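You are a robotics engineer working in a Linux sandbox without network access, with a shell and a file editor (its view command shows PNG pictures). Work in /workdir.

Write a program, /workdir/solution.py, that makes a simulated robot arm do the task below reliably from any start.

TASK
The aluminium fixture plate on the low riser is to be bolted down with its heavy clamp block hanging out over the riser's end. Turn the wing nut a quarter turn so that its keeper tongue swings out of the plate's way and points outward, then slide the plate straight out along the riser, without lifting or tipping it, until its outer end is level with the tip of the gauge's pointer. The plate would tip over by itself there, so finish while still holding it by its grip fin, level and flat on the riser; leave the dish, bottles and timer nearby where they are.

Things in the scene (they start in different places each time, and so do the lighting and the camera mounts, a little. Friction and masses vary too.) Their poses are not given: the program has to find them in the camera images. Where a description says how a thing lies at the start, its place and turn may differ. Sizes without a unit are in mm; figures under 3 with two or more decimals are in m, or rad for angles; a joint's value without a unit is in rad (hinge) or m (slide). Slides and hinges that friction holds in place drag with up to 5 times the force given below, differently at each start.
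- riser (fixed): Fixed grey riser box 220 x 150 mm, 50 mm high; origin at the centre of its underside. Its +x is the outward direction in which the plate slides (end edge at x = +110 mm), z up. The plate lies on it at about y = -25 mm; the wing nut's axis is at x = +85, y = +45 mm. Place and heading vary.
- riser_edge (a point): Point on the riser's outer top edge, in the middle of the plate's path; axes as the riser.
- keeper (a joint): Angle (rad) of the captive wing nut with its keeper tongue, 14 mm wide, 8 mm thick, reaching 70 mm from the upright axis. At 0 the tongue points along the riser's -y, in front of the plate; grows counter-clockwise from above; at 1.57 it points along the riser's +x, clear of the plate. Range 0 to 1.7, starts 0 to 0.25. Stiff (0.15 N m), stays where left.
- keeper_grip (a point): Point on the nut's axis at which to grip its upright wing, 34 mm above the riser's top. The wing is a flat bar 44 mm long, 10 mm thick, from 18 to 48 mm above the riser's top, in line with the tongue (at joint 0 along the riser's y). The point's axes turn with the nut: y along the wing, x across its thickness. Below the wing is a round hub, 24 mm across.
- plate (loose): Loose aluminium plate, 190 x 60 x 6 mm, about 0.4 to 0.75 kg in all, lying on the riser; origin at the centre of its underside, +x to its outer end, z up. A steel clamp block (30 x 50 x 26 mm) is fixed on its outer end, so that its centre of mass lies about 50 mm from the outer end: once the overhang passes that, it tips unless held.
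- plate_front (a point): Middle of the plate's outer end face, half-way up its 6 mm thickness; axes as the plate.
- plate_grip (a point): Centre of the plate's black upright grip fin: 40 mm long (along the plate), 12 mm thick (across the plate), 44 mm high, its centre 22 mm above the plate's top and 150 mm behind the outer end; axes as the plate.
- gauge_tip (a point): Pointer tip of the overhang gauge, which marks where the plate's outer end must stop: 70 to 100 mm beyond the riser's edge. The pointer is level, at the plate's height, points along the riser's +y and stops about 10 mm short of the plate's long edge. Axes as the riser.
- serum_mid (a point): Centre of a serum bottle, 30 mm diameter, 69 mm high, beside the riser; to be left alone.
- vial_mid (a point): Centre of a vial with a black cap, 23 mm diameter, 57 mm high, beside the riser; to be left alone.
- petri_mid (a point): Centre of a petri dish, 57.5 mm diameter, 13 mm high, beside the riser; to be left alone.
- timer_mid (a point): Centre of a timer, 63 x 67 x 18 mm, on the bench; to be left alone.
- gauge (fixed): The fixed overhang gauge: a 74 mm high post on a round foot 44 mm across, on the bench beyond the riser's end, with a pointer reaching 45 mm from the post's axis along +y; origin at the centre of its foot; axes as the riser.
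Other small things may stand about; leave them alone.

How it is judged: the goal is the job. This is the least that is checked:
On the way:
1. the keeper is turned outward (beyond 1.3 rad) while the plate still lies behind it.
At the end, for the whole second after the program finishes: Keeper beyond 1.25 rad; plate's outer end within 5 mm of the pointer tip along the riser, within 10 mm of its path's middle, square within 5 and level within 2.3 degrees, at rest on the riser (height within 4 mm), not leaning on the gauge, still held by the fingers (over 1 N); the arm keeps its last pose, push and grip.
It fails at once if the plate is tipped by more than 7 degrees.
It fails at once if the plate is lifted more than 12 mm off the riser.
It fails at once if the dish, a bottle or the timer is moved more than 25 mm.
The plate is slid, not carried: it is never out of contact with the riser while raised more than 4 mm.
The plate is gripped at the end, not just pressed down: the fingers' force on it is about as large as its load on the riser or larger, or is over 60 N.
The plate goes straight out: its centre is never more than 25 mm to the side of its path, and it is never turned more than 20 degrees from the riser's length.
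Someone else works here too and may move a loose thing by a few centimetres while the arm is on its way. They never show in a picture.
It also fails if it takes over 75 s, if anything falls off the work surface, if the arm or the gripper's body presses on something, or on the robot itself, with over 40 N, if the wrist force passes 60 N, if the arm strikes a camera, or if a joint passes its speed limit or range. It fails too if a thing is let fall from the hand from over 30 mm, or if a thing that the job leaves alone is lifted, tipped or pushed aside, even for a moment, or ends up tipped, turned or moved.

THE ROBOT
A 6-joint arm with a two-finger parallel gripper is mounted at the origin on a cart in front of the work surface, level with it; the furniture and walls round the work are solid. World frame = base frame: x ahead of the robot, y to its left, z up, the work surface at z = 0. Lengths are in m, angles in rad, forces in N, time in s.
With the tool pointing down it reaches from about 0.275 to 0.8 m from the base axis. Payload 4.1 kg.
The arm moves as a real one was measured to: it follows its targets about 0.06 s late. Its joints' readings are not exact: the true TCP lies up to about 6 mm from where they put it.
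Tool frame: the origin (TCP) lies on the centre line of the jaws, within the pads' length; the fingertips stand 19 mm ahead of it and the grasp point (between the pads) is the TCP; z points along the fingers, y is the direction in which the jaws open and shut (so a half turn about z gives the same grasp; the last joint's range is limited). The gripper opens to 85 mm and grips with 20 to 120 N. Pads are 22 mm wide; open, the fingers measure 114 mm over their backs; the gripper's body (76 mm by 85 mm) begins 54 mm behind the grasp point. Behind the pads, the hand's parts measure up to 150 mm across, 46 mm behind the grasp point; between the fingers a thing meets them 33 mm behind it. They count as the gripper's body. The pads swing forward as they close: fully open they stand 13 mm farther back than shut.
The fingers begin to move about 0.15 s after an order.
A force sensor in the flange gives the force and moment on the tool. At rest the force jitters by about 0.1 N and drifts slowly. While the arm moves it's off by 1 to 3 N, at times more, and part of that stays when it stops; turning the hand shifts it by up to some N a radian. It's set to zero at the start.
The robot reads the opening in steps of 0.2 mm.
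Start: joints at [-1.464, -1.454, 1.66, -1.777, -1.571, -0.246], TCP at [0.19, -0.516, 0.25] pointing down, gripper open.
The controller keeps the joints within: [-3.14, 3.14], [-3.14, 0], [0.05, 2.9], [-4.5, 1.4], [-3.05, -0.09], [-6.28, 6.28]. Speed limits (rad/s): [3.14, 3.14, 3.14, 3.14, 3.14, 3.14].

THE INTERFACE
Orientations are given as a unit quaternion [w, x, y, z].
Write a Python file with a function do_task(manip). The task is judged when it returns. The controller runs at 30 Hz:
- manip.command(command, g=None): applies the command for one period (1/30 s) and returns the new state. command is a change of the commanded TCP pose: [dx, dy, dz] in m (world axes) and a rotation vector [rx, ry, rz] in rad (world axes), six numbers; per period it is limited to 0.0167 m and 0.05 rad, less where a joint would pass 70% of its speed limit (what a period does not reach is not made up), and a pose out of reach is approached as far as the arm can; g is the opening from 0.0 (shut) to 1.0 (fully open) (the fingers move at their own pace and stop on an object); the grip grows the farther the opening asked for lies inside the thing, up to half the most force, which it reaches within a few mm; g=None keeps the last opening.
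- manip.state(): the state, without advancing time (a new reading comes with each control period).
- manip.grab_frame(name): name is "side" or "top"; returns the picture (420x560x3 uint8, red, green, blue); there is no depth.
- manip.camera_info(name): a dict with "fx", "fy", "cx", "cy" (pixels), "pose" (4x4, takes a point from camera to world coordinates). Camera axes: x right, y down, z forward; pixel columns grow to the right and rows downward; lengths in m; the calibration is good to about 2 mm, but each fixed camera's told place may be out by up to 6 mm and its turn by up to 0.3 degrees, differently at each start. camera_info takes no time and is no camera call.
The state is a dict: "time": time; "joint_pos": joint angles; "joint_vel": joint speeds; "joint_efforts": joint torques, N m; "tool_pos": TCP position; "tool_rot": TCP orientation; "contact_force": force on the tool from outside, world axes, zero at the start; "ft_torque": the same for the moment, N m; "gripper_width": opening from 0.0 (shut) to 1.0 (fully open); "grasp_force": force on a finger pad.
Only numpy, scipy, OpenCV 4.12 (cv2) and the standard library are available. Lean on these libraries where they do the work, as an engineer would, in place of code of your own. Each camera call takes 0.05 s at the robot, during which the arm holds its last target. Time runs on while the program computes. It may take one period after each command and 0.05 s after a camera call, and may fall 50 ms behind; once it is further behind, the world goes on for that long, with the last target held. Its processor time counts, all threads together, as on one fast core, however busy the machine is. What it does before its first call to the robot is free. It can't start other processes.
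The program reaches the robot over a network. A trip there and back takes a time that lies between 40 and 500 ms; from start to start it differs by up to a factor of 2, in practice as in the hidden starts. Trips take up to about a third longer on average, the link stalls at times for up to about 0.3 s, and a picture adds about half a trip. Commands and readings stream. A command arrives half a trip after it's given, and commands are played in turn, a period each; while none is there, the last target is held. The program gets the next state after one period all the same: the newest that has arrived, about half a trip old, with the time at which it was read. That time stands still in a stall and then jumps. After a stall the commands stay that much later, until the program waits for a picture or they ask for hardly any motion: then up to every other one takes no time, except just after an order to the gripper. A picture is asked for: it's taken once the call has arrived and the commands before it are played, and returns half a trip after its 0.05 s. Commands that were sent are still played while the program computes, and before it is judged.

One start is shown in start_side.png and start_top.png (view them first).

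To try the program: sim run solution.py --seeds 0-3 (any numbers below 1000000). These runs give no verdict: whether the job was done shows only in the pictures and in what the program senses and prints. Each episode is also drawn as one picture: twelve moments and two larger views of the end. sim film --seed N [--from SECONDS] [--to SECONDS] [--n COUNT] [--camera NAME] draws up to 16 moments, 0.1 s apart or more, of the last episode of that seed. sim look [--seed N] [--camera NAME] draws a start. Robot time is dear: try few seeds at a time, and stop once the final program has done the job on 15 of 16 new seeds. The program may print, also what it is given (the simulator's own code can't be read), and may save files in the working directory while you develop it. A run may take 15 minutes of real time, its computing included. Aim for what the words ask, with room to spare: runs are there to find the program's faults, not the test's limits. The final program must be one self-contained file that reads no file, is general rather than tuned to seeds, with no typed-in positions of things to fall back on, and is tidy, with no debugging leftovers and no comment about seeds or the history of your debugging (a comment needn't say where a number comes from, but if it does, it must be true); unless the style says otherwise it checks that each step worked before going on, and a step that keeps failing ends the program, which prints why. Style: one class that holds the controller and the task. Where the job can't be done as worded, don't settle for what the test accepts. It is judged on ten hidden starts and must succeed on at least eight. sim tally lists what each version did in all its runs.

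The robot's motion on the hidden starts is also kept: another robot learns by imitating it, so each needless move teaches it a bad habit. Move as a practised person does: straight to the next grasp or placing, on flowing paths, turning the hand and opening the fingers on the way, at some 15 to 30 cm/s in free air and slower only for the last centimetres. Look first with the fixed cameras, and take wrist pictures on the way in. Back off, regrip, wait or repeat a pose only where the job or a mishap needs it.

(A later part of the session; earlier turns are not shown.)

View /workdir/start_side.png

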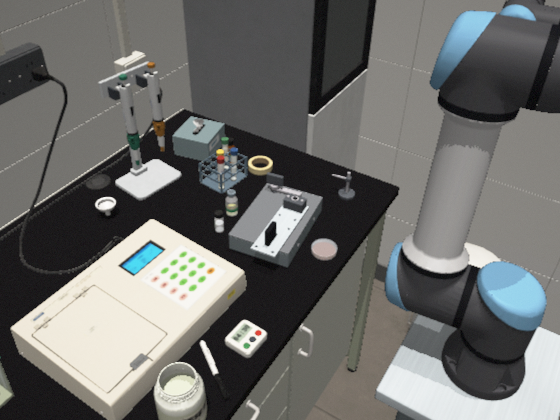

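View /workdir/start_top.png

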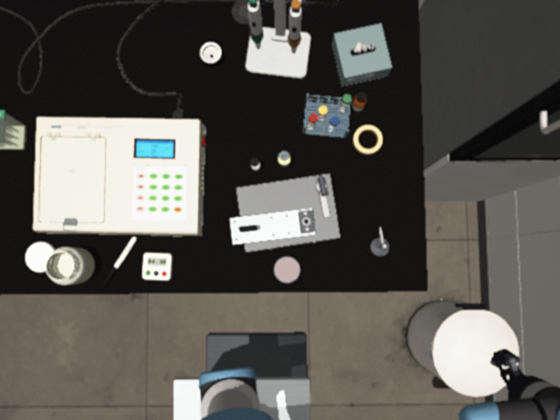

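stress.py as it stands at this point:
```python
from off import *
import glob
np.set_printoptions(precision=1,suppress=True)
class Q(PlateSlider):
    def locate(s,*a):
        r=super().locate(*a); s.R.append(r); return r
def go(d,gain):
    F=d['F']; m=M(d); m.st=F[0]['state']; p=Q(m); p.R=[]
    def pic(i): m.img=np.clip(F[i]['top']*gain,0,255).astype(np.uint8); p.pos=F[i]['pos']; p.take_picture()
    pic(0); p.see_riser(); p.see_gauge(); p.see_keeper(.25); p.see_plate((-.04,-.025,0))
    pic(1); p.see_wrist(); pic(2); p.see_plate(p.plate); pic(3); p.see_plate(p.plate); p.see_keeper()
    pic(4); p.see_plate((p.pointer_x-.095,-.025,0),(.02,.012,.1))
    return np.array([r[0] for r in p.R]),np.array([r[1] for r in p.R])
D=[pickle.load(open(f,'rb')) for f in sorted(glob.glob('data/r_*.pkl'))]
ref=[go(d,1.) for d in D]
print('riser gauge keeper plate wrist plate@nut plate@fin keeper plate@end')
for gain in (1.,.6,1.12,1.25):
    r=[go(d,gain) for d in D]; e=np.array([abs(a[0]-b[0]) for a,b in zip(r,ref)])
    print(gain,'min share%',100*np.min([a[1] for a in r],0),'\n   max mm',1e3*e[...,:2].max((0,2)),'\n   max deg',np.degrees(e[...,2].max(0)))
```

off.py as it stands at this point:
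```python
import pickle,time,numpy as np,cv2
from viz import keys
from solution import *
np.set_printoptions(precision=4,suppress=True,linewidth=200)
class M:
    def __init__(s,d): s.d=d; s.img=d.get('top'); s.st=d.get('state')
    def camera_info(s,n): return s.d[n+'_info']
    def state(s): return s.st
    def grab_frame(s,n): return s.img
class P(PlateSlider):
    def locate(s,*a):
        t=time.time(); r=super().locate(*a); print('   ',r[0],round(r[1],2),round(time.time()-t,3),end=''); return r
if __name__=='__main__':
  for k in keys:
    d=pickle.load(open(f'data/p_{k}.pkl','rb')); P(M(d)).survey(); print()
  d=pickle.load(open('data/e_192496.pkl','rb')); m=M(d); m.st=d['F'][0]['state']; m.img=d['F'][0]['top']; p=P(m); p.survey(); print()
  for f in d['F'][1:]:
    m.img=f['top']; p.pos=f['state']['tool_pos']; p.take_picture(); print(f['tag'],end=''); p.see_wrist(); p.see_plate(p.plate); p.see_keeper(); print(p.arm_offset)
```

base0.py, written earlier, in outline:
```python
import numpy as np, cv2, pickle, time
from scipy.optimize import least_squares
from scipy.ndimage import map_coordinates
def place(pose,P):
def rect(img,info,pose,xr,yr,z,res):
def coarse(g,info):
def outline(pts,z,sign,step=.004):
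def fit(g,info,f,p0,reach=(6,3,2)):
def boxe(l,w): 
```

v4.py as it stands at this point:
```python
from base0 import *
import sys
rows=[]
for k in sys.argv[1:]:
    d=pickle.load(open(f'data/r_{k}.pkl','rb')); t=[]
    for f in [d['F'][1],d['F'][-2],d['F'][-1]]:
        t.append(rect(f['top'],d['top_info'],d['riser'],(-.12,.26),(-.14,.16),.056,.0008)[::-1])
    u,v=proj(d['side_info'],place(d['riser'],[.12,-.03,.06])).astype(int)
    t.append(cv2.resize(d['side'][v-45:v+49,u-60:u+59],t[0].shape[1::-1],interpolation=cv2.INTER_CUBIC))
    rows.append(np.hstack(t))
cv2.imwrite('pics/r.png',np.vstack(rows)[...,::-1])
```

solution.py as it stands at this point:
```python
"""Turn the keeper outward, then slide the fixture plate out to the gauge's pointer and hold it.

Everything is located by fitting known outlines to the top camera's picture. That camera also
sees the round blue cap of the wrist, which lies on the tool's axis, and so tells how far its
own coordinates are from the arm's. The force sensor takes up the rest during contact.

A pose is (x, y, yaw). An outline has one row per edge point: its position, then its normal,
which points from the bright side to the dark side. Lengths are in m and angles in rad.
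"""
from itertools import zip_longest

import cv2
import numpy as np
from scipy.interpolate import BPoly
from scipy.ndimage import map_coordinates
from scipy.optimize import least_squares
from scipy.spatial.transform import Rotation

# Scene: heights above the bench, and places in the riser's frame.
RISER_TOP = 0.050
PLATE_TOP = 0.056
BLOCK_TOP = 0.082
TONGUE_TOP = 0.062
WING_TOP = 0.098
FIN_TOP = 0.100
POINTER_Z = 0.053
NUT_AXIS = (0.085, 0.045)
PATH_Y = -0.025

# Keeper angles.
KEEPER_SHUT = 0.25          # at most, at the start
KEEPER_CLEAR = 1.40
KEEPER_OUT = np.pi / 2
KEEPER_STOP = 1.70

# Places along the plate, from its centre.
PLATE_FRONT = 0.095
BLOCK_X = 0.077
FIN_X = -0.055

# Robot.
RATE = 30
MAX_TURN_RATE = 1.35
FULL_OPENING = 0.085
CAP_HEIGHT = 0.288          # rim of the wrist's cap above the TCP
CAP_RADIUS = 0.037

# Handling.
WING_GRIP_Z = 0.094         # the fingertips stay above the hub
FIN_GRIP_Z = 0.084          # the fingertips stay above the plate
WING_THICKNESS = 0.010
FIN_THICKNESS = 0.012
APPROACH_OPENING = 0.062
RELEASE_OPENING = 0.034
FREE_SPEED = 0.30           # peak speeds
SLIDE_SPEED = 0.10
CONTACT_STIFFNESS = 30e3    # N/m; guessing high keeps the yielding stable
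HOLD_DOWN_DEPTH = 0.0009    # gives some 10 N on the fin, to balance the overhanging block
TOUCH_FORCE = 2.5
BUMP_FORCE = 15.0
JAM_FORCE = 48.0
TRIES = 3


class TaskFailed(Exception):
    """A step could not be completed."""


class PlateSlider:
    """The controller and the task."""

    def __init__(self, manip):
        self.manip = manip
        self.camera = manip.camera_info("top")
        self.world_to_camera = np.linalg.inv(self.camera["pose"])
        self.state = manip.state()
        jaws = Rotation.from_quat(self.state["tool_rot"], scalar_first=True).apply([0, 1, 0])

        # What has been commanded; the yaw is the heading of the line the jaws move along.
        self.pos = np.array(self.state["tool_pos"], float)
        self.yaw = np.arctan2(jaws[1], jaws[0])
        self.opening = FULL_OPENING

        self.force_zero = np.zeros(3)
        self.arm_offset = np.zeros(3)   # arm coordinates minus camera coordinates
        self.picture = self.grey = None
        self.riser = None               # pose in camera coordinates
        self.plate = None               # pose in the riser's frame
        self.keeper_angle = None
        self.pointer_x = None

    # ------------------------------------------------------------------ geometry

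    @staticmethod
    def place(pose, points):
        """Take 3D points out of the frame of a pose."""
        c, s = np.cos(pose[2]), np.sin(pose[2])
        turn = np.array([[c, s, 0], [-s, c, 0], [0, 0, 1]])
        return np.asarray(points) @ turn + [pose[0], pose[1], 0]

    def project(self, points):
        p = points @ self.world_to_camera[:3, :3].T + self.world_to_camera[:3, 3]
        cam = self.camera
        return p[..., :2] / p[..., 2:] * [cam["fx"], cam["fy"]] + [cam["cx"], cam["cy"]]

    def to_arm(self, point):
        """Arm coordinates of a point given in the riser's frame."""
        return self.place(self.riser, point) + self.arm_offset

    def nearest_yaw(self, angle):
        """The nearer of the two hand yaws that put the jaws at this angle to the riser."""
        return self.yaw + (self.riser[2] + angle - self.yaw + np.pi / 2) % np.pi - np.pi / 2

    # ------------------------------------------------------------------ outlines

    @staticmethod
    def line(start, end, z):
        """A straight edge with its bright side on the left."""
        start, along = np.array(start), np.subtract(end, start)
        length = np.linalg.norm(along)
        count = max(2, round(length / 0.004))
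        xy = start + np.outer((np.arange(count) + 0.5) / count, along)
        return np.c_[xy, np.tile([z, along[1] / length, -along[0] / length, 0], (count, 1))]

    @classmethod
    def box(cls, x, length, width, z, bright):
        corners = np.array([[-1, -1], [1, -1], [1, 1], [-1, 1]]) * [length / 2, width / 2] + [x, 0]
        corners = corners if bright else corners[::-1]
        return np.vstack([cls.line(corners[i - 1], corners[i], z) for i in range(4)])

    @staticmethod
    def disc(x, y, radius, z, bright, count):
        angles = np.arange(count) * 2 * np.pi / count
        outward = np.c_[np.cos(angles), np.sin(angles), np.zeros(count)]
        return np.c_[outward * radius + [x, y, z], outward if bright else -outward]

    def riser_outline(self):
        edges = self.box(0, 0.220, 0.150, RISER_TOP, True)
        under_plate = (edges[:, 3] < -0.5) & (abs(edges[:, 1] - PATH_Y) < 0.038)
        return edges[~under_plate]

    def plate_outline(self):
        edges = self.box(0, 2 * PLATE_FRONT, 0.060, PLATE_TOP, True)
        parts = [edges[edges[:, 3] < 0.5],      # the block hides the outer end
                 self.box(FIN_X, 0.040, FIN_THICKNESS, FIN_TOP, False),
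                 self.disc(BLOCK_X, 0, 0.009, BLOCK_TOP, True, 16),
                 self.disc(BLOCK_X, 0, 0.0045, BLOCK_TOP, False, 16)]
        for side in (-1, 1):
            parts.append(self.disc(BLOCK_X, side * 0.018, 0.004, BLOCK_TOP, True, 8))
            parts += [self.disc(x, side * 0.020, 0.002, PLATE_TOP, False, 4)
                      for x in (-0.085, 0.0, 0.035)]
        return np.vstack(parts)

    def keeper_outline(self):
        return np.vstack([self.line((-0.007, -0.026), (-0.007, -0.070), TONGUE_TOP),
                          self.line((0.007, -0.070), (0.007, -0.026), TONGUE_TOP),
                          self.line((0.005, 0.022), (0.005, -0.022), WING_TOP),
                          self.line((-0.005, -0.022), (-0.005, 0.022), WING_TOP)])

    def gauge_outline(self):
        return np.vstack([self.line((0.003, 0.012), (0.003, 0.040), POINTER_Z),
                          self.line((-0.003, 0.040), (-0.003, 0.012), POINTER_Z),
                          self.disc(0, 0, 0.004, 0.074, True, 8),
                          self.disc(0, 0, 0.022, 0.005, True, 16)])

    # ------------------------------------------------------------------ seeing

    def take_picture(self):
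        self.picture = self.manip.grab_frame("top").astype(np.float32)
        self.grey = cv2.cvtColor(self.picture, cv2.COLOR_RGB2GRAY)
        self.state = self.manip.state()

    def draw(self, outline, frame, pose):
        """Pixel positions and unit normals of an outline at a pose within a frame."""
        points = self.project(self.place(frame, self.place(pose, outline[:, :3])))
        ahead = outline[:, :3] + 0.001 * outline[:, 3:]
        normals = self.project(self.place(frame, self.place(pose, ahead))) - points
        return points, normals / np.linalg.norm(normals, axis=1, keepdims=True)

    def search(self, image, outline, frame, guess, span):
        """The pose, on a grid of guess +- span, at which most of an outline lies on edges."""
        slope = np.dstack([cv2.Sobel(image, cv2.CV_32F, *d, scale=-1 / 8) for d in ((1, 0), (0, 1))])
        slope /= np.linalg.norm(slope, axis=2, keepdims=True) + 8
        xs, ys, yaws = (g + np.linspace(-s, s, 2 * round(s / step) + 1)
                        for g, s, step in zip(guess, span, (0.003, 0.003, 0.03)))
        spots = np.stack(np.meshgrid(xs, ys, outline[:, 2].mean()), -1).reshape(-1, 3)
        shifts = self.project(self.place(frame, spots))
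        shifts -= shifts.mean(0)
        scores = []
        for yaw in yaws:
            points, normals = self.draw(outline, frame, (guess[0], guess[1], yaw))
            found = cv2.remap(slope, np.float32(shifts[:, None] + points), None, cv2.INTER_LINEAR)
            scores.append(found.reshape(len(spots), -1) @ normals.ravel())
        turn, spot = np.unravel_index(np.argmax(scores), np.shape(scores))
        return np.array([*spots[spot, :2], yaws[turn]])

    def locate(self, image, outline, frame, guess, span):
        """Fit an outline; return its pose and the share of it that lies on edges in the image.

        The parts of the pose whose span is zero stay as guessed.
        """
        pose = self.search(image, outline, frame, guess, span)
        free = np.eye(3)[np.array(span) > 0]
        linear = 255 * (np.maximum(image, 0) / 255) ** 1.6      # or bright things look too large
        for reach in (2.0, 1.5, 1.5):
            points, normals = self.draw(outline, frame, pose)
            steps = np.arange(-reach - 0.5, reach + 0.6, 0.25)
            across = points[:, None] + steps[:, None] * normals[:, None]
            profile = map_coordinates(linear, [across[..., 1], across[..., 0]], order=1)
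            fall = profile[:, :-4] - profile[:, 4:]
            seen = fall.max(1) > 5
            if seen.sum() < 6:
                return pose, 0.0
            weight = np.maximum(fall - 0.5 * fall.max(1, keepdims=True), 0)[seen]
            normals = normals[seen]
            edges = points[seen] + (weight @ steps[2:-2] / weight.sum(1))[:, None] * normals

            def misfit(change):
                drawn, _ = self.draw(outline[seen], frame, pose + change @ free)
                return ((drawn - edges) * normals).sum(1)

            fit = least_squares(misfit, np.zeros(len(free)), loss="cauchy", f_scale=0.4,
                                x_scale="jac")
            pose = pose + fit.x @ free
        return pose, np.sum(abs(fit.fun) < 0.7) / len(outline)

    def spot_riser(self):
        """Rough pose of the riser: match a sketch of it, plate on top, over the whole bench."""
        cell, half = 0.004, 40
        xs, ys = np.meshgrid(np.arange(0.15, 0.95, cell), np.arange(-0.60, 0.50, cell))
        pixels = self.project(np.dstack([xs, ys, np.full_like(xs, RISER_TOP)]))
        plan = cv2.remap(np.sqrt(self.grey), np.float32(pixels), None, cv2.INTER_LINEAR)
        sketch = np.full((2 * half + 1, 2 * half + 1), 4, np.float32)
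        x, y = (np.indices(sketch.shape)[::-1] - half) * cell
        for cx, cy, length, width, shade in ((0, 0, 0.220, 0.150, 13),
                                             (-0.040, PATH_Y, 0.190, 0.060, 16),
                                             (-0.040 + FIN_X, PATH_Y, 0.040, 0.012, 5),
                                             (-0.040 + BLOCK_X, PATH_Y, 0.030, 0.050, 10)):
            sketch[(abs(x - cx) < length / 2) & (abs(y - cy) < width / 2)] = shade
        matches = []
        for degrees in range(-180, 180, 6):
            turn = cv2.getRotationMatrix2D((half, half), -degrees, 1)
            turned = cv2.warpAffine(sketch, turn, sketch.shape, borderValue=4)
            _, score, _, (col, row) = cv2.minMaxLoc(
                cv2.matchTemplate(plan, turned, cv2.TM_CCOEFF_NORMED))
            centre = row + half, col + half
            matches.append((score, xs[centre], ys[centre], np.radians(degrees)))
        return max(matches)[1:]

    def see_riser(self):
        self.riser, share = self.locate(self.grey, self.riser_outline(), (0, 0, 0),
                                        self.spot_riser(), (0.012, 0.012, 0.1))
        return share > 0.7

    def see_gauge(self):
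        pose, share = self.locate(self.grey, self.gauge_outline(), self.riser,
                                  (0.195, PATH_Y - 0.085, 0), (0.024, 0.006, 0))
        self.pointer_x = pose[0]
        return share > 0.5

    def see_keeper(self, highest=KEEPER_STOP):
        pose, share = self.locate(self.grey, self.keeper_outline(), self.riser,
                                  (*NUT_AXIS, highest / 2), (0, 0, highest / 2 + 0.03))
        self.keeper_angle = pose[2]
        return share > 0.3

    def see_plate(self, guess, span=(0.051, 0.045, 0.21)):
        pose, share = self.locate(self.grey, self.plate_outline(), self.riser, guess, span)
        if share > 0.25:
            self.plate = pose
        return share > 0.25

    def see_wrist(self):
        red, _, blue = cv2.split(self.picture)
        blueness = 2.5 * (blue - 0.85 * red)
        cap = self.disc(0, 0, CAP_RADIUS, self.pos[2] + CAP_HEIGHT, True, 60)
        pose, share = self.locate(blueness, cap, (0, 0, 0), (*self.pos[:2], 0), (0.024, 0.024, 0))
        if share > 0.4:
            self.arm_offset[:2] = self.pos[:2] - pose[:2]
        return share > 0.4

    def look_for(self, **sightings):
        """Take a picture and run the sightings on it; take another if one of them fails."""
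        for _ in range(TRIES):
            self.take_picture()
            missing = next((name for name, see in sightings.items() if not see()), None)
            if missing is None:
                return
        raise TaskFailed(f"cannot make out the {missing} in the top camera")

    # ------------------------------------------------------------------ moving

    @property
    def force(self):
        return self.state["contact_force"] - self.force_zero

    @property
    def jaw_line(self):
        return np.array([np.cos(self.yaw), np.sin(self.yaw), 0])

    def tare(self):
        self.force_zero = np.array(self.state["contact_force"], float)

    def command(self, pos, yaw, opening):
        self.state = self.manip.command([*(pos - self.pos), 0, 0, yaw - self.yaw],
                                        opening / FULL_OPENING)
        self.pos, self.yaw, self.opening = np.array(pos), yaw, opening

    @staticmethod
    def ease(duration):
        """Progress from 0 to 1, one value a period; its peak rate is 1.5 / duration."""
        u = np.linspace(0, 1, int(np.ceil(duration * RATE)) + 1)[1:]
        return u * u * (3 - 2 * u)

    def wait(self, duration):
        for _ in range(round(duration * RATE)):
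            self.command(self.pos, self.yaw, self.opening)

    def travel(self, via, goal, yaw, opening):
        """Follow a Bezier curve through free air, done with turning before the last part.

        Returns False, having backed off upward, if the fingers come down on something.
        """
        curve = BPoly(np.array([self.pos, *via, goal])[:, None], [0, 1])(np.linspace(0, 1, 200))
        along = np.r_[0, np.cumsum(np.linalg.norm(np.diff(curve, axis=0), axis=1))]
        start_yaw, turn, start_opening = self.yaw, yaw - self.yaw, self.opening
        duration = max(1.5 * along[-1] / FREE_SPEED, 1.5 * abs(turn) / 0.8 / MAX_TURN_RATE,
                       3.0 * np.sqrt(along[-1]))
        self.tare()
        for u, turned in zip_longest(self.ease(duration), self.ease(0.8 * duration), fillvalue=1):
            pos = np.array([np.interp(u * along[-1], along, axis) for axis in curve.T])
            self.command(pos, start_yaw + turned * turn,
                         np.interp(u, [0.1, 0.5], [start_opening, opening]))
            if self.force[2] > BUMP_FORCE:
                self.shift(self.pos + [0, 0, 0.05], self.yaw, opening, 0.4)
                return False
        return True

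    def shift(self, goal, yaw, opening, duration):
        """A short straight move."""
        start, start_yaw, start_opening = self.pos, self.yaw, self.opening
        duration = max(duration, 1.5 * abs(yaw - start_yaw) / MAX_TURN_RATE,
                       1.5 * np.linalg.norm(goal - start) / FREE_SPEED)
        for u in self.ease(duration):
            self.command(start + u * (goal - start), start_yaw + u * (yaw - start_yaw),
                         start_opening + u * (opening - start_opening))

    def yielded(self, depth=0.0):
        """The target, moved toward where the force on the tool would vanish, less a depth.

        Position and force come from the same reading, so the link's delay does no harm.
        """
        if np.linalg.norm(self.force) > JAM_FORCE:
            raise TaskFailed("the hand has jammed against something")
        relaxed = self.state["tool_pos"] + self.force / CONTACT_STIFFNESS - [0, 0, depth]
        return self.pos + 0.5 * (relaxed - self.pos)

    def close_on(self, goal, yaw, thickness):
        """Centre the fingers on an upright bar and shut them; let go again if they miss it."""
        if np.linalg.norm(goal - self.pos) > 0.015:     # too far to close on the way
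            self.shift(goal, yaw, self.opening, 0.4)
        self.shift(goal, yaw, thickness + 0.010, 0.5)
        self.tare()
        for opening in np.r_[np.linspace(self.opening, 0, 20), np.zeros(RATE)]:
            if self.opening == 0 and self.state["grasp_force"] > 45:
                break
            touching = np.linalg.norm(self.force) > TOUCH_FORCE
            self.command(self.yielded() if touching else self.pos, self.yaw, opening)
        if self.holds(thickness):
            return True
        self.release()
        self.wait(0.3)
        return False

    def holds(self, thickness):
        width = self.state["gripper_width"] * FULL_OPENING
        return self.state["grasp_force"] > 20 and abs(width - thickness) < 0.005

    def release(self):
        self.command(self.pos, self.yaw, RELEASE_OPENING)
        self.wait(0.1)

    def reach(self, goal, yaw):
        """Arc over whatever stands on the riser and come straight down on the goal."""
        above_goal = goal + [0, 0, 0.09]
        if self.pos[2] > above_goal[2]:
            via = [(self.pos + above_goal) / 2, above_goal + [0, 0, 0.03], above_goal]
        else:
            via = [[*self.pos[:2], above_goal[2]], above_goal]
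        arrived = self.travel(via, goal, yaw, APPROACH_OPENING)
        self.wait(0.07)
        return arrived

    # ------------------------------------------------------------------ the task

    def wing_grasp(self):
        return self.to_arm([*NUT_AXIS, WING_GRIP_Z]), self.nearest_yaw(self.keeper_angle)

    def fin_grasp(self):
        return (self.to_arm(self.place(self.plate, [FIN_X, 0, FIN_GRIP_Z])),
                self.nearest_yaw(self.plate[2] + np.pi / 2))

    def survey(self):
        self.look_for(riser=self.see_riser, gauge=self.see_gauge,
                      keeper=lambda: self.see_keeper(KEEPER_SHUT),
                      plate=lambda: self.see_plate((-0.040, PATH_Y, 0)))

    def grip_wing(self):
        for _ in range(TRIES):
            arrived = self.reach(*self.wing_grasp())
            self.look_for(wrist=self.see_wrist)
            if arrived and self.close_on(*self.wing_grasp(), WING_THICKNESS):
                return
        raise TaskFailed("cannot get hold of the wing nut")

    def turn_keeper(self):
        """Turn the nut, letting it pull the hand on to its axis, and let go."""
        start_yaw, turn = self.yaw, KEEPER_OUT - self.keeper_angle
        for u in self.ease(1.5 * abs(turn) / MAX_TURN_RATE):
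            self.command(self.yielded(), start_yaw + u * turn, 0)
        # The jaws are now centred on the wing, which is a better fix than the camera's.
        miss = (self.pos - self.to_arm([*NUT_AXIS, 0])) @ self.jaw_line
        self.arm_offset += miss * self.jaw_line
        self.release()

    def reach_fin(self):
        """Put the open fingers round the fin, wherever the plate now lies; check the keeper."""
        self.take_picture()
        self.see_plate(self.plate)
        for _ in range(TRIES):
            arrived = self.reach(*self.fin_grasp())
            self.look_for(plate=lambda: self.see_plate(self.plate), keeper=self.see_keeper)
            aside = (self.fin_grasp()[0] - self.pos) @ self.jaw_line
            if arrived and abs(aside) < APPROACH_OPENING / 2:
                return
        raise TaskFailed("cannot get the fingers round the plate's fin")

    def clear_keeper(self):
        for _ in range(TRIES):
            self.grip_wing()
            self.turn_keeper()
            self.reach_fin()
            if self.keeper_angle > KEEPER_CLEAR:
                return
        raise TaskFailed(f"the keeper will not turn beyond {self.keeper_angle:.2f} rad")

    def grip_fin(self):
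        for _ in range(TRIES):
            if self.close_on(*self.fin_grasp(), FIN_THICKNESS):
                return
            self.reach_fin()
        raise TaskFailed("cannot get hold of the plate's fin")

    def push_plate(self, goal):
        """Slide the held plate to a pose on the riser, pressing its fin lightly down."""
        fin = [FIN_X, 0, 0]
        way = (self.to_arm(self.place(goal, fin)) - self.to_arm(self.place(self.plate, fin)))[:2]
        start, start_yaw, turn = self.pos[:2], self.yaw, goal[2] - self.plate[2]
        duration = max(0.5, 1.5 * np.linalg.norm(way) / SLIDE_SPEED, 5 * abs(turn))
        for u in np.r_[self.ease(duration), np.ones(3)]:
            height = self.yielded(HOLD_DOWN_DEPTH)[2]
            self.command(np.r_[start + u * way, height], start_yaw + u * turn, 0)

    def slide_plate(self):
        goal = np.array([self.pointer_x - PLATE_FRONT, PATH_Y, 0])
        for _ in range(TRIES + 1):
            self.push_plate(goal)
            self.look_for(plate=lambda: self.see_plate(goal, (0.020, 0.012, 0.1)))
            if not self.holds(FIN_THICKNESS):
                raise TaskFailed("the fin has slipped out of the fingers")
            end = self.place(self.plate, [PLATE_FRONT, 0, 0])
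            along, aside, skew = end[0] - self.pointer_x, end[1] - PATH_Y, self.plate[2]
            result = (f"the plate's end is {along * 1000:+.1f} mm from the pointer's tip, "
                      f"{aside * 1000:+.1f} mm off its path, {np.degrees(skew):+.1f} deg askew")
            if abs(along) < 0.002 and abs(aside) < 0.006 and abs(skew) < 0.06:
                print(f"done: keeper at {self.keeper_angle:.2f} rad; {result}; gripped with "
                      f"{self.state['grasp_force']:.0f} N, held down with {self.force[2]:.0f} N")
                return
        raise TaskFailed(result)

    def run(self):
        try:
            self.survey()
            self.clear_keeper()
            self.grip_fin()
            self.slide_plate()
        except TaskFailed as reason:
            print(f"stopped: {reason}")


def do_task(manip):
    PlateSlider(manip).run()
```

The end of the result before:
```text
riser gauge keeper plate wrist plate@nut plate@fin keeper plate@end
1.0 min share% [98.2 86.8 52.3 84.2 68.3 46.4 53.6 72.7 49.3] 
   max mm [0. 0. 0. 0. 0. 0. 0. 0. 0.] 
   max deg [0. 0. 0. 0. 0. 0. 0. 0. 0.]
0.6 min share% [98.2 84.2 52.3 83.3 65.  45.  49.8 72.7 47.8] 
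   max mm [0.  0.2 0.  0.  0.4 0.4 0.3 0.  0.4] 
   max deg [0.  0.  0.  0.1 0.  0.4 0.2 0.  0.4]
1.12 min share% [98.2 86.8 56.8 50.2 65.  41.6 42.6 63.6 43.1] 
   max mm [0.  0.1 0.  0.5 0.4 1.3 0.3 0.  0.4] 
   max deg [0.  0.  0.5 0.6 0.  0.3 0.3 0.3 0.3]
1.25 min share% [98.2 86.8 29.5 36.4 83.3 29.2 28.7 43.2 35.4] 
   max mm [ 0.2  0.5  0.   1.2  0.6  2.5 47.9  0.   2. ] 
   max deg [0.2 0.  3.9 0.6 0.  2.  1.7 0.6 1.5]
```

```bash
cd /workdir; cat >> stress.py <<'E'
import os
if os.path.exists('data/ref.npy'):
    e=np.array([a[0] for a in ref])-np.load('data/ref.npy'); print('vs old model: max mm',1e3*abs(e[...,:2]).max((0,2)),'mean x',1e3*e[...,0].mean(0),'deg',np.degrees(abs(e[...,2]).max(0)))
else: np.save('data/ref.npy',np.array([a[0] for a in ref]))
E
python stress.py >/dev/null
python - <<'E'
s=open('solution.py').read()
a="                 self.disc(BLOCK_X, 0, 0.009"
s=s.replace(a,"                 self.box(BLOCK_X, 0.030, 0.050, BLOCK_TOP, False),\n"+a)
open('solution.py','w').write(s)
E
python stress.py
```

```text
riser gauge keeper plate wrist plate@nut plate@fin keeper plate@end
1.0 min share% [98.2 86.8 52.3 81.5 68.3 39.8 58.6 72.7 42.2] 
   max mm [0. 0. 0. 0. 0. 0. 0. 0. 0.] 
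   max deg [0. 0. 0. 0. 0. 0. 0. 0. 0.]
0.6 min share% [98.2 84.2 52.3 81.1 65.  38.2 55.4 72.7 41.4] 
   max mm [0.  0.2 0.  0.  0.4 0.4 0.2 0.  1.4] 
   max deg [0.  0.  0.  0.1 0.  0.4 0.3 0.  1.1]
1.12 min share% [98.2 86.8 56.8 58.6 65.  36.5 50.2 63.6 41.8] 
   max mm [0.  0.1 0.  0.6 0.4 1.5 0.4 0.  0.9] 
   max deg [0.  0.  0.5 0.5 0.  0.4 0.2 0.3 0.8]
1.25 min share% [98.2 86.8 29.5 46.6 83.3 22.5 37.8 43.2 33.3] 
   max mm [ 0.2  0.5  0.   1.3  0.6 18.3  1.4  0.   2.3] 
   max deg [ 0.2  0.   3.9  0.6  0.  14.6  0.9  0.6  1.8]
vs old model: max mm [0.  0.  0.  0.3 0.  0.2 0.6 0.  3.5] mean x [ 0.   0.   0.  -0.1  0.  -0.  -0.3  0.  -0.4] deg [0.  0.  0.  0.2 0.  0.2 0.3 0.  3. ]
```

```bash
cd /workdir; cat > s2.py <<'E'
from off import *
import glob
from base0 import rect
np.set_printoptions(precision=1,suppress=True)
class Q(PlateSlider):
    mode=0
    def plate_outline(s):
        o=super().plate_outline(); blk=(o[:,2]==BLOCK_TOP)&((abs(abs(o[:,0]-BLOCK_X)-.015)<1e-9)|(abs(abs(o[:,1])-.025)<1e-9))
        return [o,o[~blk],o[~(blk&(o[:,3]<-.5))],o[~(blk&(o[:,3]<.5))]][s.mode]
for f in sorted(glob.glob('data/r_*.pkl')):
    d=pickle.load(open(f,'rb')); m=M(d); m.st=d['F'][0]['state']; m.img=d['F'][-1]['top']; p=Q(m); p.riser=d['riser']; p.take_picture(); print(f[7:-4].ljust(7),end='')
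    for p.mode in range(4):
        pose,sh=p.locate(p.grey,p.plate_outline(),p.riser,(d['px']-.095,-.025,0),(.02,.012,.1)); e=p.place(pose,[.095,0,0])
        print(' | %5.1f %5.1f %5.1f %.2f'%((e[0]-d['px'])*1e3,(e[1]+.025)*1e3,np.degrees(pose[2]),sh),end='')
    print()
E
python s2.py
```

```text
170119  |  -0.2  -0.3  -1.3 0.42 |   0.1   0.5  -0.7 0.50 |  -0.2  -0.3  -1.3 0.44 |  -0.2   0.5  -0.8 0.45
192496  |  -1.1  -3.0  -4.7 0.42 |   0.1  -1.6  -1.8 0.56 |  -1.1  -3.0  -4.7 0.44 |  -0.6  -1.6  -1.8 0.52
302116  |  -0.2  -2.0  -1.1 0.43 |   0.0  -1.0  -0.5 0.49 |  -0.2  -2.0  -1.1 0.45 |  -0.2  -1.0  -0.5 0.47
322342  |  -0.1  -1.7  -1.1 0.53 |   0.4  -1.5  -0.6 0.56 |  -0.1  -1.7  -1.1 0.56 |  -0.0  -1.6  -0.7 0.52
389126  |  -0.7  -2.8  -1.7 0.48 |  -0.5  -2.5  -1.7 0.53 |  -0.7  -2.8  -1.7 0.51 |  -0.7  -2.5  -1.6 0.51
591175  |  -0.2  -2.6  -1.0 0.48 |   0.0  -1.9  -0.6 0.58 |  -0.2  -2.6  -1.0 0.50 |  -0.3  -1.9  -0.6 0.54
609044  |  -0.4  -2.1  -1.7 0.54 |   0.1  -1.7  -1.4 0.57 |  -0.3  -2.1  -1.7 0.57 |  -0.3  -1.7  -1.5 0.55
718204  |   0.5  -2.5  -0.9 0.47 |   0.7  -1.9  -0.7 0.56 |   0.5  -2.5  -0.9 0.49 |   0.5  -1.9  -0.6 0.51
797311  |   0.1  -2.6  -1.7 0.51 |   0.6  -2.1  -1.2 0.56 |   0.1  -2.6  -1.7 0.54 |   0.1  -2.2  -1.3 0.53
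831038  |  -0.6  -2.3  -1.0 0.47 |  -0.3  -1.9  -0.7 0.53 |  -0.6  -2.3  -1.0 0.49 |  -0.6  -1.8  -0.5 0.49
92218   |  -0.1  -2.1  -1.4 0.49 |   0.1  -1.9  -1.4 0.56 |  -0.1  -2.1  -1.4 0.51 |  -0.1  -1.9  -1.4 0.53
```

```bash
cd /workdir; python - <<'E'
s=open('solution.py').read()
s=s.replace("self.box(BLOCK_X, 0.030, 0.050, BLOCK_TOP, False),","self.line((BLOCK_X - 0.015, -0.025), (BLOCK_X - 0.015, 0.025), BLOCK_TOP),")
open('solution.py','w').write(s)
E
python stress.py; sim run solution.py --seeds 100-107
```

```text
riser gauge keeper plate wrist plate@nut plate@fin keeper plate@end
1.0 min share% [98.2 86.8 52.3 84.6 68.3 44.3 55.7 72.7 45.2] 
   max mm [0. 0. 0. 0. 0. 0. 0. 0. 0.] 
   max deg [0. 0. 0. 0. 0. 0. 0. 0. 0.]
0.6 min share% [98.2 84.2 52.3 84.2 65.  43.  51.6 72.7 43.9] 
   max mm [0.  0.2 0.  0.  0.4 0.4 0.2 0.  0.3] 
   max deg [0.  0.  0.  0.1 0.  0.4 0.2 0.  0.3]
1.12 min share% [98.2 86.8 56.8 52.5 65.  39.8 45.7 63.6 40.3] 
   max mm [0.  0.1 0.  0.5 0.4 1.4 0.3 0.  0.7] 
   max deg [0.  0.  0.5 0.6 0.  0.4 0.3 0.3 0.5]
1.25 min share% [98.2 86.8 29.5 41.2 83.3 26.7 33.5 43.2 32.1] 
   max mm [0.2 0.5 0.  1.2 0.6 2.1 1.3 0.  2. ] 
   max deg [0.2 0.  3.9 0.6 0.  2.3 0.7 0.6 1.5]
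vs old model: max mm [0.  0.  0.  0.2 0.  0.1 0.4 0.  0.7] mean x [ 0.   0.   0.  -0.1  0.  -0.  -0.2  0.  -0.3] deg [0.  0.  0.  0.  0.  0.  0.  0.  0.2]
seed 100: ran (13.66 s, 0.31 s of it while the program computed)
  peaks (forces smoothed over 0.04 s; joint_speed as a share of its limit): {'wrist_N': 12.24, 'joint_speed': 0.42}
  printed:
    done: keeper at 1.54 rad; the plate's end is -0.6 mm from the pointer's tip, -2.0 mm off its path, -1.1 deg askew; gripped with 60 N, held down with 9 N
seed 101: ran (13.93 s, 0.35 s of it while the program computed)
  peaks (forces smoothed over 0.04 s; joint_speed as a share of its limit): {'wrist_N': 12.57, 'joint_speed': 0.42}
  printed:
    done: keeper at 1.55 rad; the plate's end is +0.1 mm from the pointer's tip, -1.0 mm off its path, -0.0 deg askew; gripped with 60 N, held down with 9 N
seed 102: ran (13.7 s, 0.31 s of it while the program computed)
  peaks (forces smoothed over 0.04 s; joint_speed as a share of its limit): {'wrist_N': 13.04, 'joint_speed': 0.42}
  printed:
    done: keeper at 1.55 rad; the plate's end is +0.1 mm from the pointer's tip, -2.4 mm off its path, -2.0 deg askew; gripped with 60 N, held down with 10 N
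seed 103: ran (13.69 s, 0.34 s of it while the program computed)
  peaks (forces smoothed over 0.04 s; joint_speed as a share of its limit): {'wrist_N': 14.59, 'joint_speed': 0.45}
  printed:
    done: keeper at 1.54 rad; the plate's end is +0.1 mm from the pointer's tip, -2.0 mm off its path, -2.1 deg askew; gripped with 60 N, held down with 9 N
seed 104: ran (13.54 s, 0.33 s of it while the program computed)
  peaks (forces smoothed over 0.04 s; joint_speed as a share of its limit): {'wrist_N': 12.54, 'joint_speed': 0.42}
  printed:
    done: keeper at 1.54 rad; the plate's end is -0.4 mm from the pointer's tip, -1.1 mm off its path, -0.3 deg askew; gripped with 60 N, held down with 9 N
seed 105: ran (13.99 s, 0.33 s of it while the program computed)
  peaks (forces smoothed over 0.04 s; joint_speed as a share of its limit): {'wrist_N': 12.44, 'joint_speed': 0.42}
  printed:
    done: keeper at 1.54 rad; the plate's end is -0.3 mm from the pointer's tip, -2.0 mm off its path, -0.9 deg askew; gripped with 60 N, held down with 9 N
seed 106: ran (13.52 s, 0.35 s of it while the program computed)
  peaks (forces smoothed over 0.04 s; joint_speed as a share of its limit): {'wrist_N': 13.08, 'joint_speed': 0.5}
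  printed:
    done: keeper at 1.54 rad; the plate's end is +0.4 mm from the pointer's tip, -1.8 mm off its path, -1.0 deg askew; gripped with 60 N, held down with 9 N
seed 107: ran (14.21 s, 0.33 s of it while the program computed)
  peaks (forces smoothed over 0.04 s; joint_speed as a share of its limit): {'wrist_N': 14.4, 'joint_speed': 0.48}
  printed:
    done: keeper at 1.54 rad; the plate's end is -0.1 mm from the pointer's tip, -1.9 mm off its path, -0.7 deg askew; gripped with 60 N, held down with 9 N
seed 100 drawn, picture: /workdir/pics/film_29_100.png
seed 101 drawn, picture: /workdir/pics/film_29_101.png
seed 102 drawn, picture: /workdir/pics/film_29_102.png
seed 103 drawn, picture: /workdir/pics/film_29_103.png
seed 104 drawn, picture: /workdir/pics/film_29_104.png
seed 105 drawn, picture: /workdir/pics/film_29_105.png
seed 106 drawn, picture: /workdir/pics/film_29_106.png
seed 107 drawn, picture: /workdir/pics/film_29_107.png
8 run
```

```bash
cd /workdir; sim run solution.py --seeds 108-115 | grep -v drawn; python - <<'E'
import cv2,glob,numpy as np
t=[]
for s in range(100,116):
    im=cv2.imread(sorted(glob.glob(f'pics/film_*_{s}.png'))[-1])[675:,:600]
    c=cv2.resize(im[105:295,235:475],None,fx=2,fy=2,interpolation=cv2.INTER_CUBIC); cv2.putText(c,str(s),(5,20),0,.7,(0,255,255),2); t.append(c)
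cv2.imwrite('pics/r.png',np.vstack([np.hstack(t[i:i+4]) for i in range(0,16,4)]))
E
sim film --seed 110 --from 2.5 --to 12.5 --n 16 --camera side; sim tally
```

View /workdir/pics/r.png

```text
seed 108: ran (13.84 s, 0.37 s of it while the program computed)
  peaks (forces smoothed over 0.04 s; joint_speed as a share of its limit): {'wrist_N': 13.77, 'joint_speed': 0.42}
  printed:
    done: keeper at 1.54 rad; the plate's end is +0.0 mm from the pointer's tip, -1.4 mm off its path, -0.6 deg askew; gripped with 60 N, held down with 9 N
seed 109: ran (14.37 s, 0.32 s of it while the program computed)
  peaks (forces smoothed over 0.04 s; joint_speed as a share of its limit): {'wrist_N': 14.58, 'joint_speed': 0.42}
  printed:
    done: keeper at 1.55 rad; the plate's end is -0.2 mm from the pointer's tip, -1.6 mm off its path, -0.8 deg askew; gripped with 60 N, held down with 10 N
seed 110: ran (13.62 s, 0.34 s of it while the program computed)
  peaks (forces smoothed over 0.04 s; joint_speed as a share of its limit): {'wrist_N': 22.5, 'joint_speed': 0.42}
  printed:
    done: keeper at 1.55 rad; the plate's end is +0.1 mm from the pointer's tip, -1.5 mm off its path, -0.6 deg askew; gripped with 60 N, held down with 9 N
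seed 111: ran (13.74 s, 0.33 s of it while the program computed)
  peaks (forces smoothed over 0.04 s; joint_speed as a share of its limit): {'wrist_N': 18.24, 'joint_speed': 0.49}
  printed:
    done: keeper at 1.53 rad; the plate's end is -0.1 mm from the pointer's tip, -1.9 mm off its path, -1.3 deg askew; gripped with 60 N, held down with 10 N
seed 112: ran (13.82 s, 0.36 s of it while the program computed)
  peaks (forces smoothed over 0.04 s; joint_speed as a share of its limit): {'wrist_N': 13.02, 'joint_speed': 0.42}
  printed:
    done: keeper at 1.54 rad; the plate's end is +0.4 mm from the pointer's tip, -1.8 mm off its path, -1.1 deg askew; gripped with 60 N, held down with 9 N
seed 113: ran (13.41 s, 0.36 s of it while the program computed)
  peaks (forces smoothed over 0.04 s; joint_speed as a share of its limit): {'wrist_N': 15.86, 'joint_speed': 0.42}
  printed:
    done: keeper at 1.54 rad; the plate's end is +0.5 mm from the pointer's tip, -2.2 mm off its path, -0.9 deg askew; gripped with 60 N, held down with 10 N
seed 114: ran (13.36 s, 0.37 s of it while the program computed)
  peaks (forces smoothed over 0.04 s; joint_speed as a share of its limit): {'wrist_N': 15.26, 'joint_speed': 0.49}
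  printed:
    done: keeper at 1.54 rad; the plate's end is +0.4 mm from the pointer's tip, -1.8 mm off its path, -1.3 deg askew; gripped with 60 N, held down with 9 N
seed 115: ran (13.89 s, 0.35 s of it while the program computed)
  peaks (forces smoothed over 0.04 s; joint_speed as a share of its limit): {'wrist_N': 13.89, 'joint_speed': 0.42}
  printed:
    done: keeper at 1.54 rad; the plate's end is +0.6 mm from the pointer's tip, -2.3 mm off its path, -1.1 deg askew; gripped with 60 N, held down with 9 N
8 run
picture: /workdir/pics/part_0_110.png
version 1, probe.py: 8 runs, on seeds 0-7; peak wrist force 0 N, highest fall 0 mm, largest shift of a thing to be left alone 0 mm
version 2, exp1.py: 2 runs, on seeds 0-1; peak wrist force 61 N, highest fall 0 mm, largest shift of a thing to be left alone 0 mm
version 3, dev.py: 2 runs, on seeds 0-1; peak wrist force 18 N, highest fall 0 mm, largest shift of a thing to be left alone 0 mm
version 4, dev.py: 6 runs, on seeds 2-7; peak wrist force 24 N, highest fall 0 mm, largest shift of a thing to be left alone 0 mm
version 5, dev.py: 3 runs, on seeds 8-10; peak wrist force 18 N, highest fall 0 mm, largest shift of a thing to be left alone 0 mm
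version 6, solution.py as it stands: 16 runs, on seeds 100-115; peak wrist force 22 N, highest fall 0 mm, largest shift of a thing to be left alone 0 mm
```

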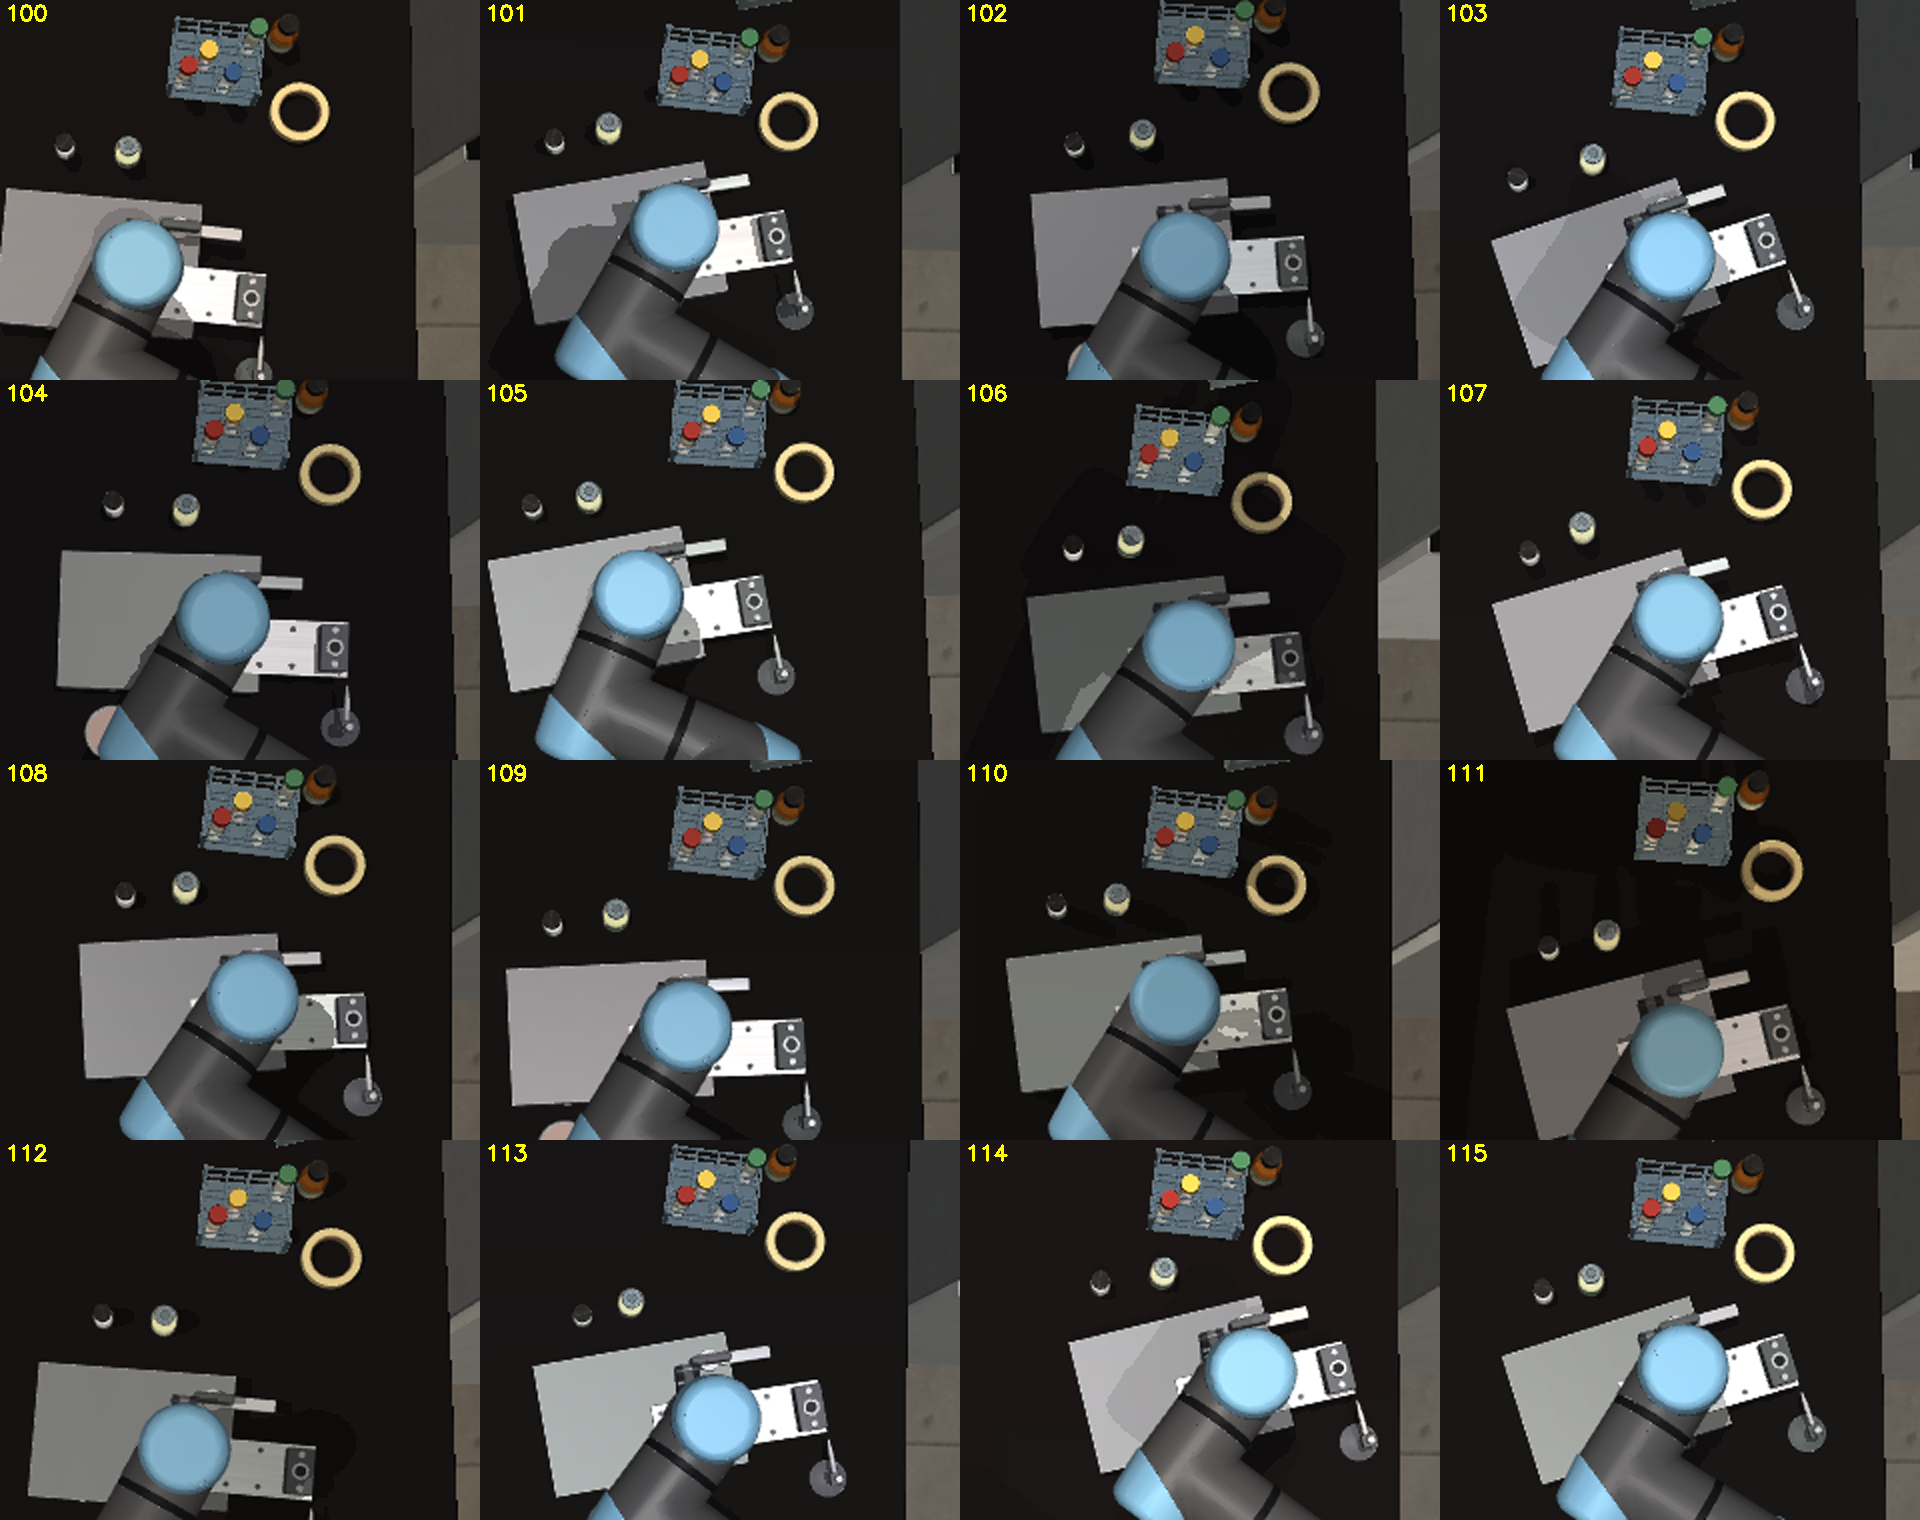

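View /workdir/pics/part_0_110.png

```bash
cd /workdir; mkdir -p scratch; mv probe.py viz.py vis0.py base0.py exp1.py v[2-5].py off.py dev.py devtail.py lg.py chk.py inj.py stress.py s2.py data scratch/; rm -rf __pycache__; ls; sed -n 1,62p solution.py; sed -n '420,$p' solution.py
```

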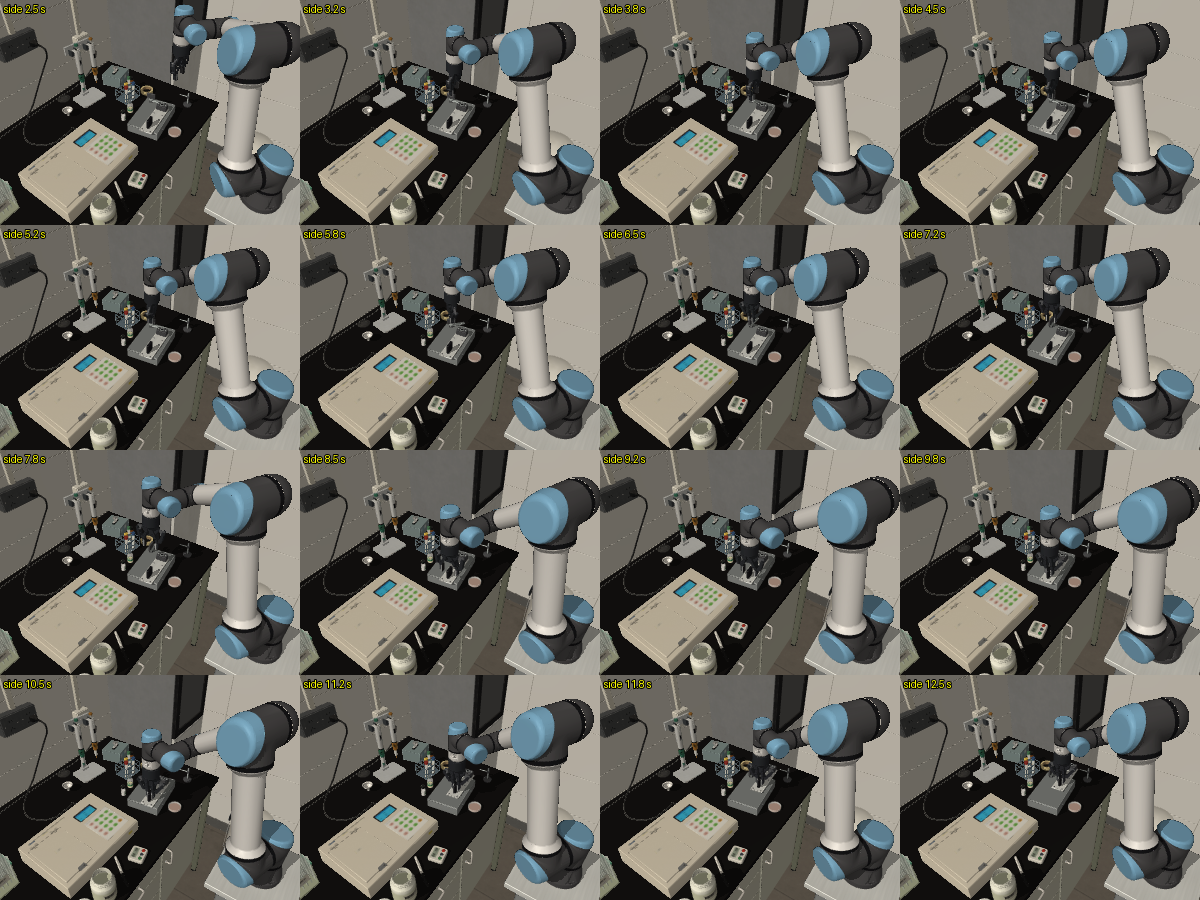

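```text
pics
scratch
solution.py
start_side.png
start_top.png
"""Turn the keeper outward, then slide the fixture plate out to the gauge's pointer and hold it.

Everything is located by fitting known outlines to the top camera's picture. That camera also
sees the round blue cap of the wrist, which lies on the tool's axis, and so tells how far its
own coordinates are from the arm's. The force sensor takes up the rest during contact.

A pose is (x, y, yaw). An outline has one row per edge point: its position, then its normal,
which points from the bright side to the dark side. Lengths are in m and angles in rad.
"""
from itertools import zip_longest

import cv2
import numpy as np
from scipy.interpolate import BPoly
from scipy.ndimage import map_coordinates
from scipy.optimize import least_squares
from scipy.spatial.transform import Rotation

# Scene: heights above the bench, and places in the riser's frame.
RISER_TOP = 0.050
PLATE_TOP = 0.056
BLOCK_TOP = 0.082
TONGUE_TOP = 0.062
WING_TOP = 0.098
FIN_TOP = 0.100
POINTER_Z = 0.053
NUT_AXIS = (0.085, 0.045)
PATH_Y = -0.025

# Keeper angles.
KEEPER_SHUT = 0.25          # at most, at the start
KEEPER_CLEAR = 1.40
KEEPER_OUT = np.pi / 2
KEEPER_STOP = 1.70

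# Places along the plate, from its centre.
PLATE_FRONT = 0.095
BLOCK_X = 0.077
FIN_X = -0.055

# Robot.
RATE = 30
MAX_TURN_RATE = 1.35
FULL_OPENING = 0.085
CAP_HEIGHT = 0.288          # rim of the wrist's cap above the TCP
CAP_RADIUS = 0.037

# Handling.
WING_GRIP_Z = 0.094         # the fingertips stay above the hub
FIN_GRIP_Z = 0.084          # the fingertips stay above the plate
WING_THICKNESS = 0.010
FIN_THICKNESS = 0.012
APPROACH_OPENING = 0.062
RELEASE_OPENING = 0.034
FREE_SPEED = 0.30           # peak speeds
SLIDE_SPEED = 0.10
CONTACT_STIFFNESS = 30e3    # N/m; guessing high keeps the yielding stable
HOLD_DOWN_DEPTH = 0.0009    # gives some 10 N on the fin, to balance the overhanging block
TOUCH_FORCE = 2.5
BUMP_FORCE = 15.0
JAM_FORCE = 48.0
TRIES = 3
        for u in self.ease(1.5 * abs(turn) / MAX_TURN_RATE):
            self.command(self.yielded(), start_yaw + u * turn, 0)
        # The jaws are now centred on the wing, which is a better fix than the camera's.
        miss = (self.pos - self.to_arm([*NUT_AXIS, 0])) @ self.jaw_line
        self.arm_offset += miss * self.jaw_line
        self.release()

    def reach_fin(self):
        """Put the open fingers round the fin, wherever the plate now lies; check the keeper."""
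        self.take_picture()
        self.see_plate(self.plate)
        for _ in range(TRIES):
            arrived = self.reach(*self.fin_grasp())
            self.look_for(plate=lambda: self.see_plate(self.plate), keeper=self.see_keeper)
            aside = (self.fin_grasp()[0] - self.pos) @ self.jaw_line
            if arrived and abs(aside) < APPROACH_OPENING / 2:
                return
        raise TaskFailed("cannot get the fingers round the plate's fin")

    def clear_keeper(self):
        for _ in range(TRIES):
            self.grip_wing()
            self.turn_keeper()
            self.reach_fin()
            if self.keeper_angle > KEEPER_CLEAR:
                return
        raise TaskFailed(f"the keeper will not turn beyond {self.keeper_angle:.2f} rad")

    def grip_fin(self):
        for _ in range(TRIES):
            if self.close_on(*self.fin_grasp(), FIN_THICKNESS):
                return
            self.reach_fin()
        raise TaskFailed("cannot get hold of the plate's fin")

    def push_plate(self, goal):
        """Slide the held plate to a pose on the riser, pressing its fin lightly down."""
        fin = [FIN_X, 0, 0]
        way = (self.to_arm(self.place(goal, fin)) - self.to_arm(self.place(self.plate, fin)))[:2]
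        start, start_yaw, turn = self.pos[:2], self.yaw, goal[2] - self.plate[2]
        duration = max(0.5, 1.5 * np.linalg.norm(way) / SLIDE_SPEED, 5 * abs(turn))
        for u in np.r_[self.ease(duration), np.ones(3)]:
            height = self.yielded(HOLD_DOWN_DEPTH)[2]
            self.command(np.r_[start + u * way, height], start_yaw + u * turn, 0)

    def slide_plate(self):
        goal = np.array([self.pointer_x - PLATE_FRONT, PATH_Y, 0])
        for _ in range(TRIES + 1):
            self.push_plate(goal)
            self.look_for(plate=lambda: self.see_plate(goal, (0.020, 0.012, 0.1)))
            if not self.holds(FIN_THICKNESS):
                raise TaskFailed("the fin has slipped out of the fingers")
            end = self.place(self.plate, [PLATE_FRONT, 0, 0])
            along, aside, skew = end[0] - self.pointer_x, end[1] - PATH_Y, self.plate[2]
            result = (f"the plate's end is {along * 1000:+.1f} mm from the pointer's tip, "
                      f"{aside * 1000:+.1f} mm off its path, {np.degrees(skew):+.1f} deg askew")
            if abs(along) < 0.002 and abs(aside) < 0.006 and abs(skew) < 0.06:
                print(f"done: keeper at {self.keeper_angle:.2f} rad; {result}; gripped with "
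                      f"{self.state['grasp_force']:.0f} N, held down with {self.force[2]:.0f} N")
                return
        raise TaskFailed(result)

    def run(self):
        try:
            self.survey()
            self.clear_keeper()
            self.grip_fin()
            self.slide_plate()
        except TaskFailed as reason:
            print(f"stopped: {reason}")


def do_task(manip):
    PlateSlider(manip).run()
```

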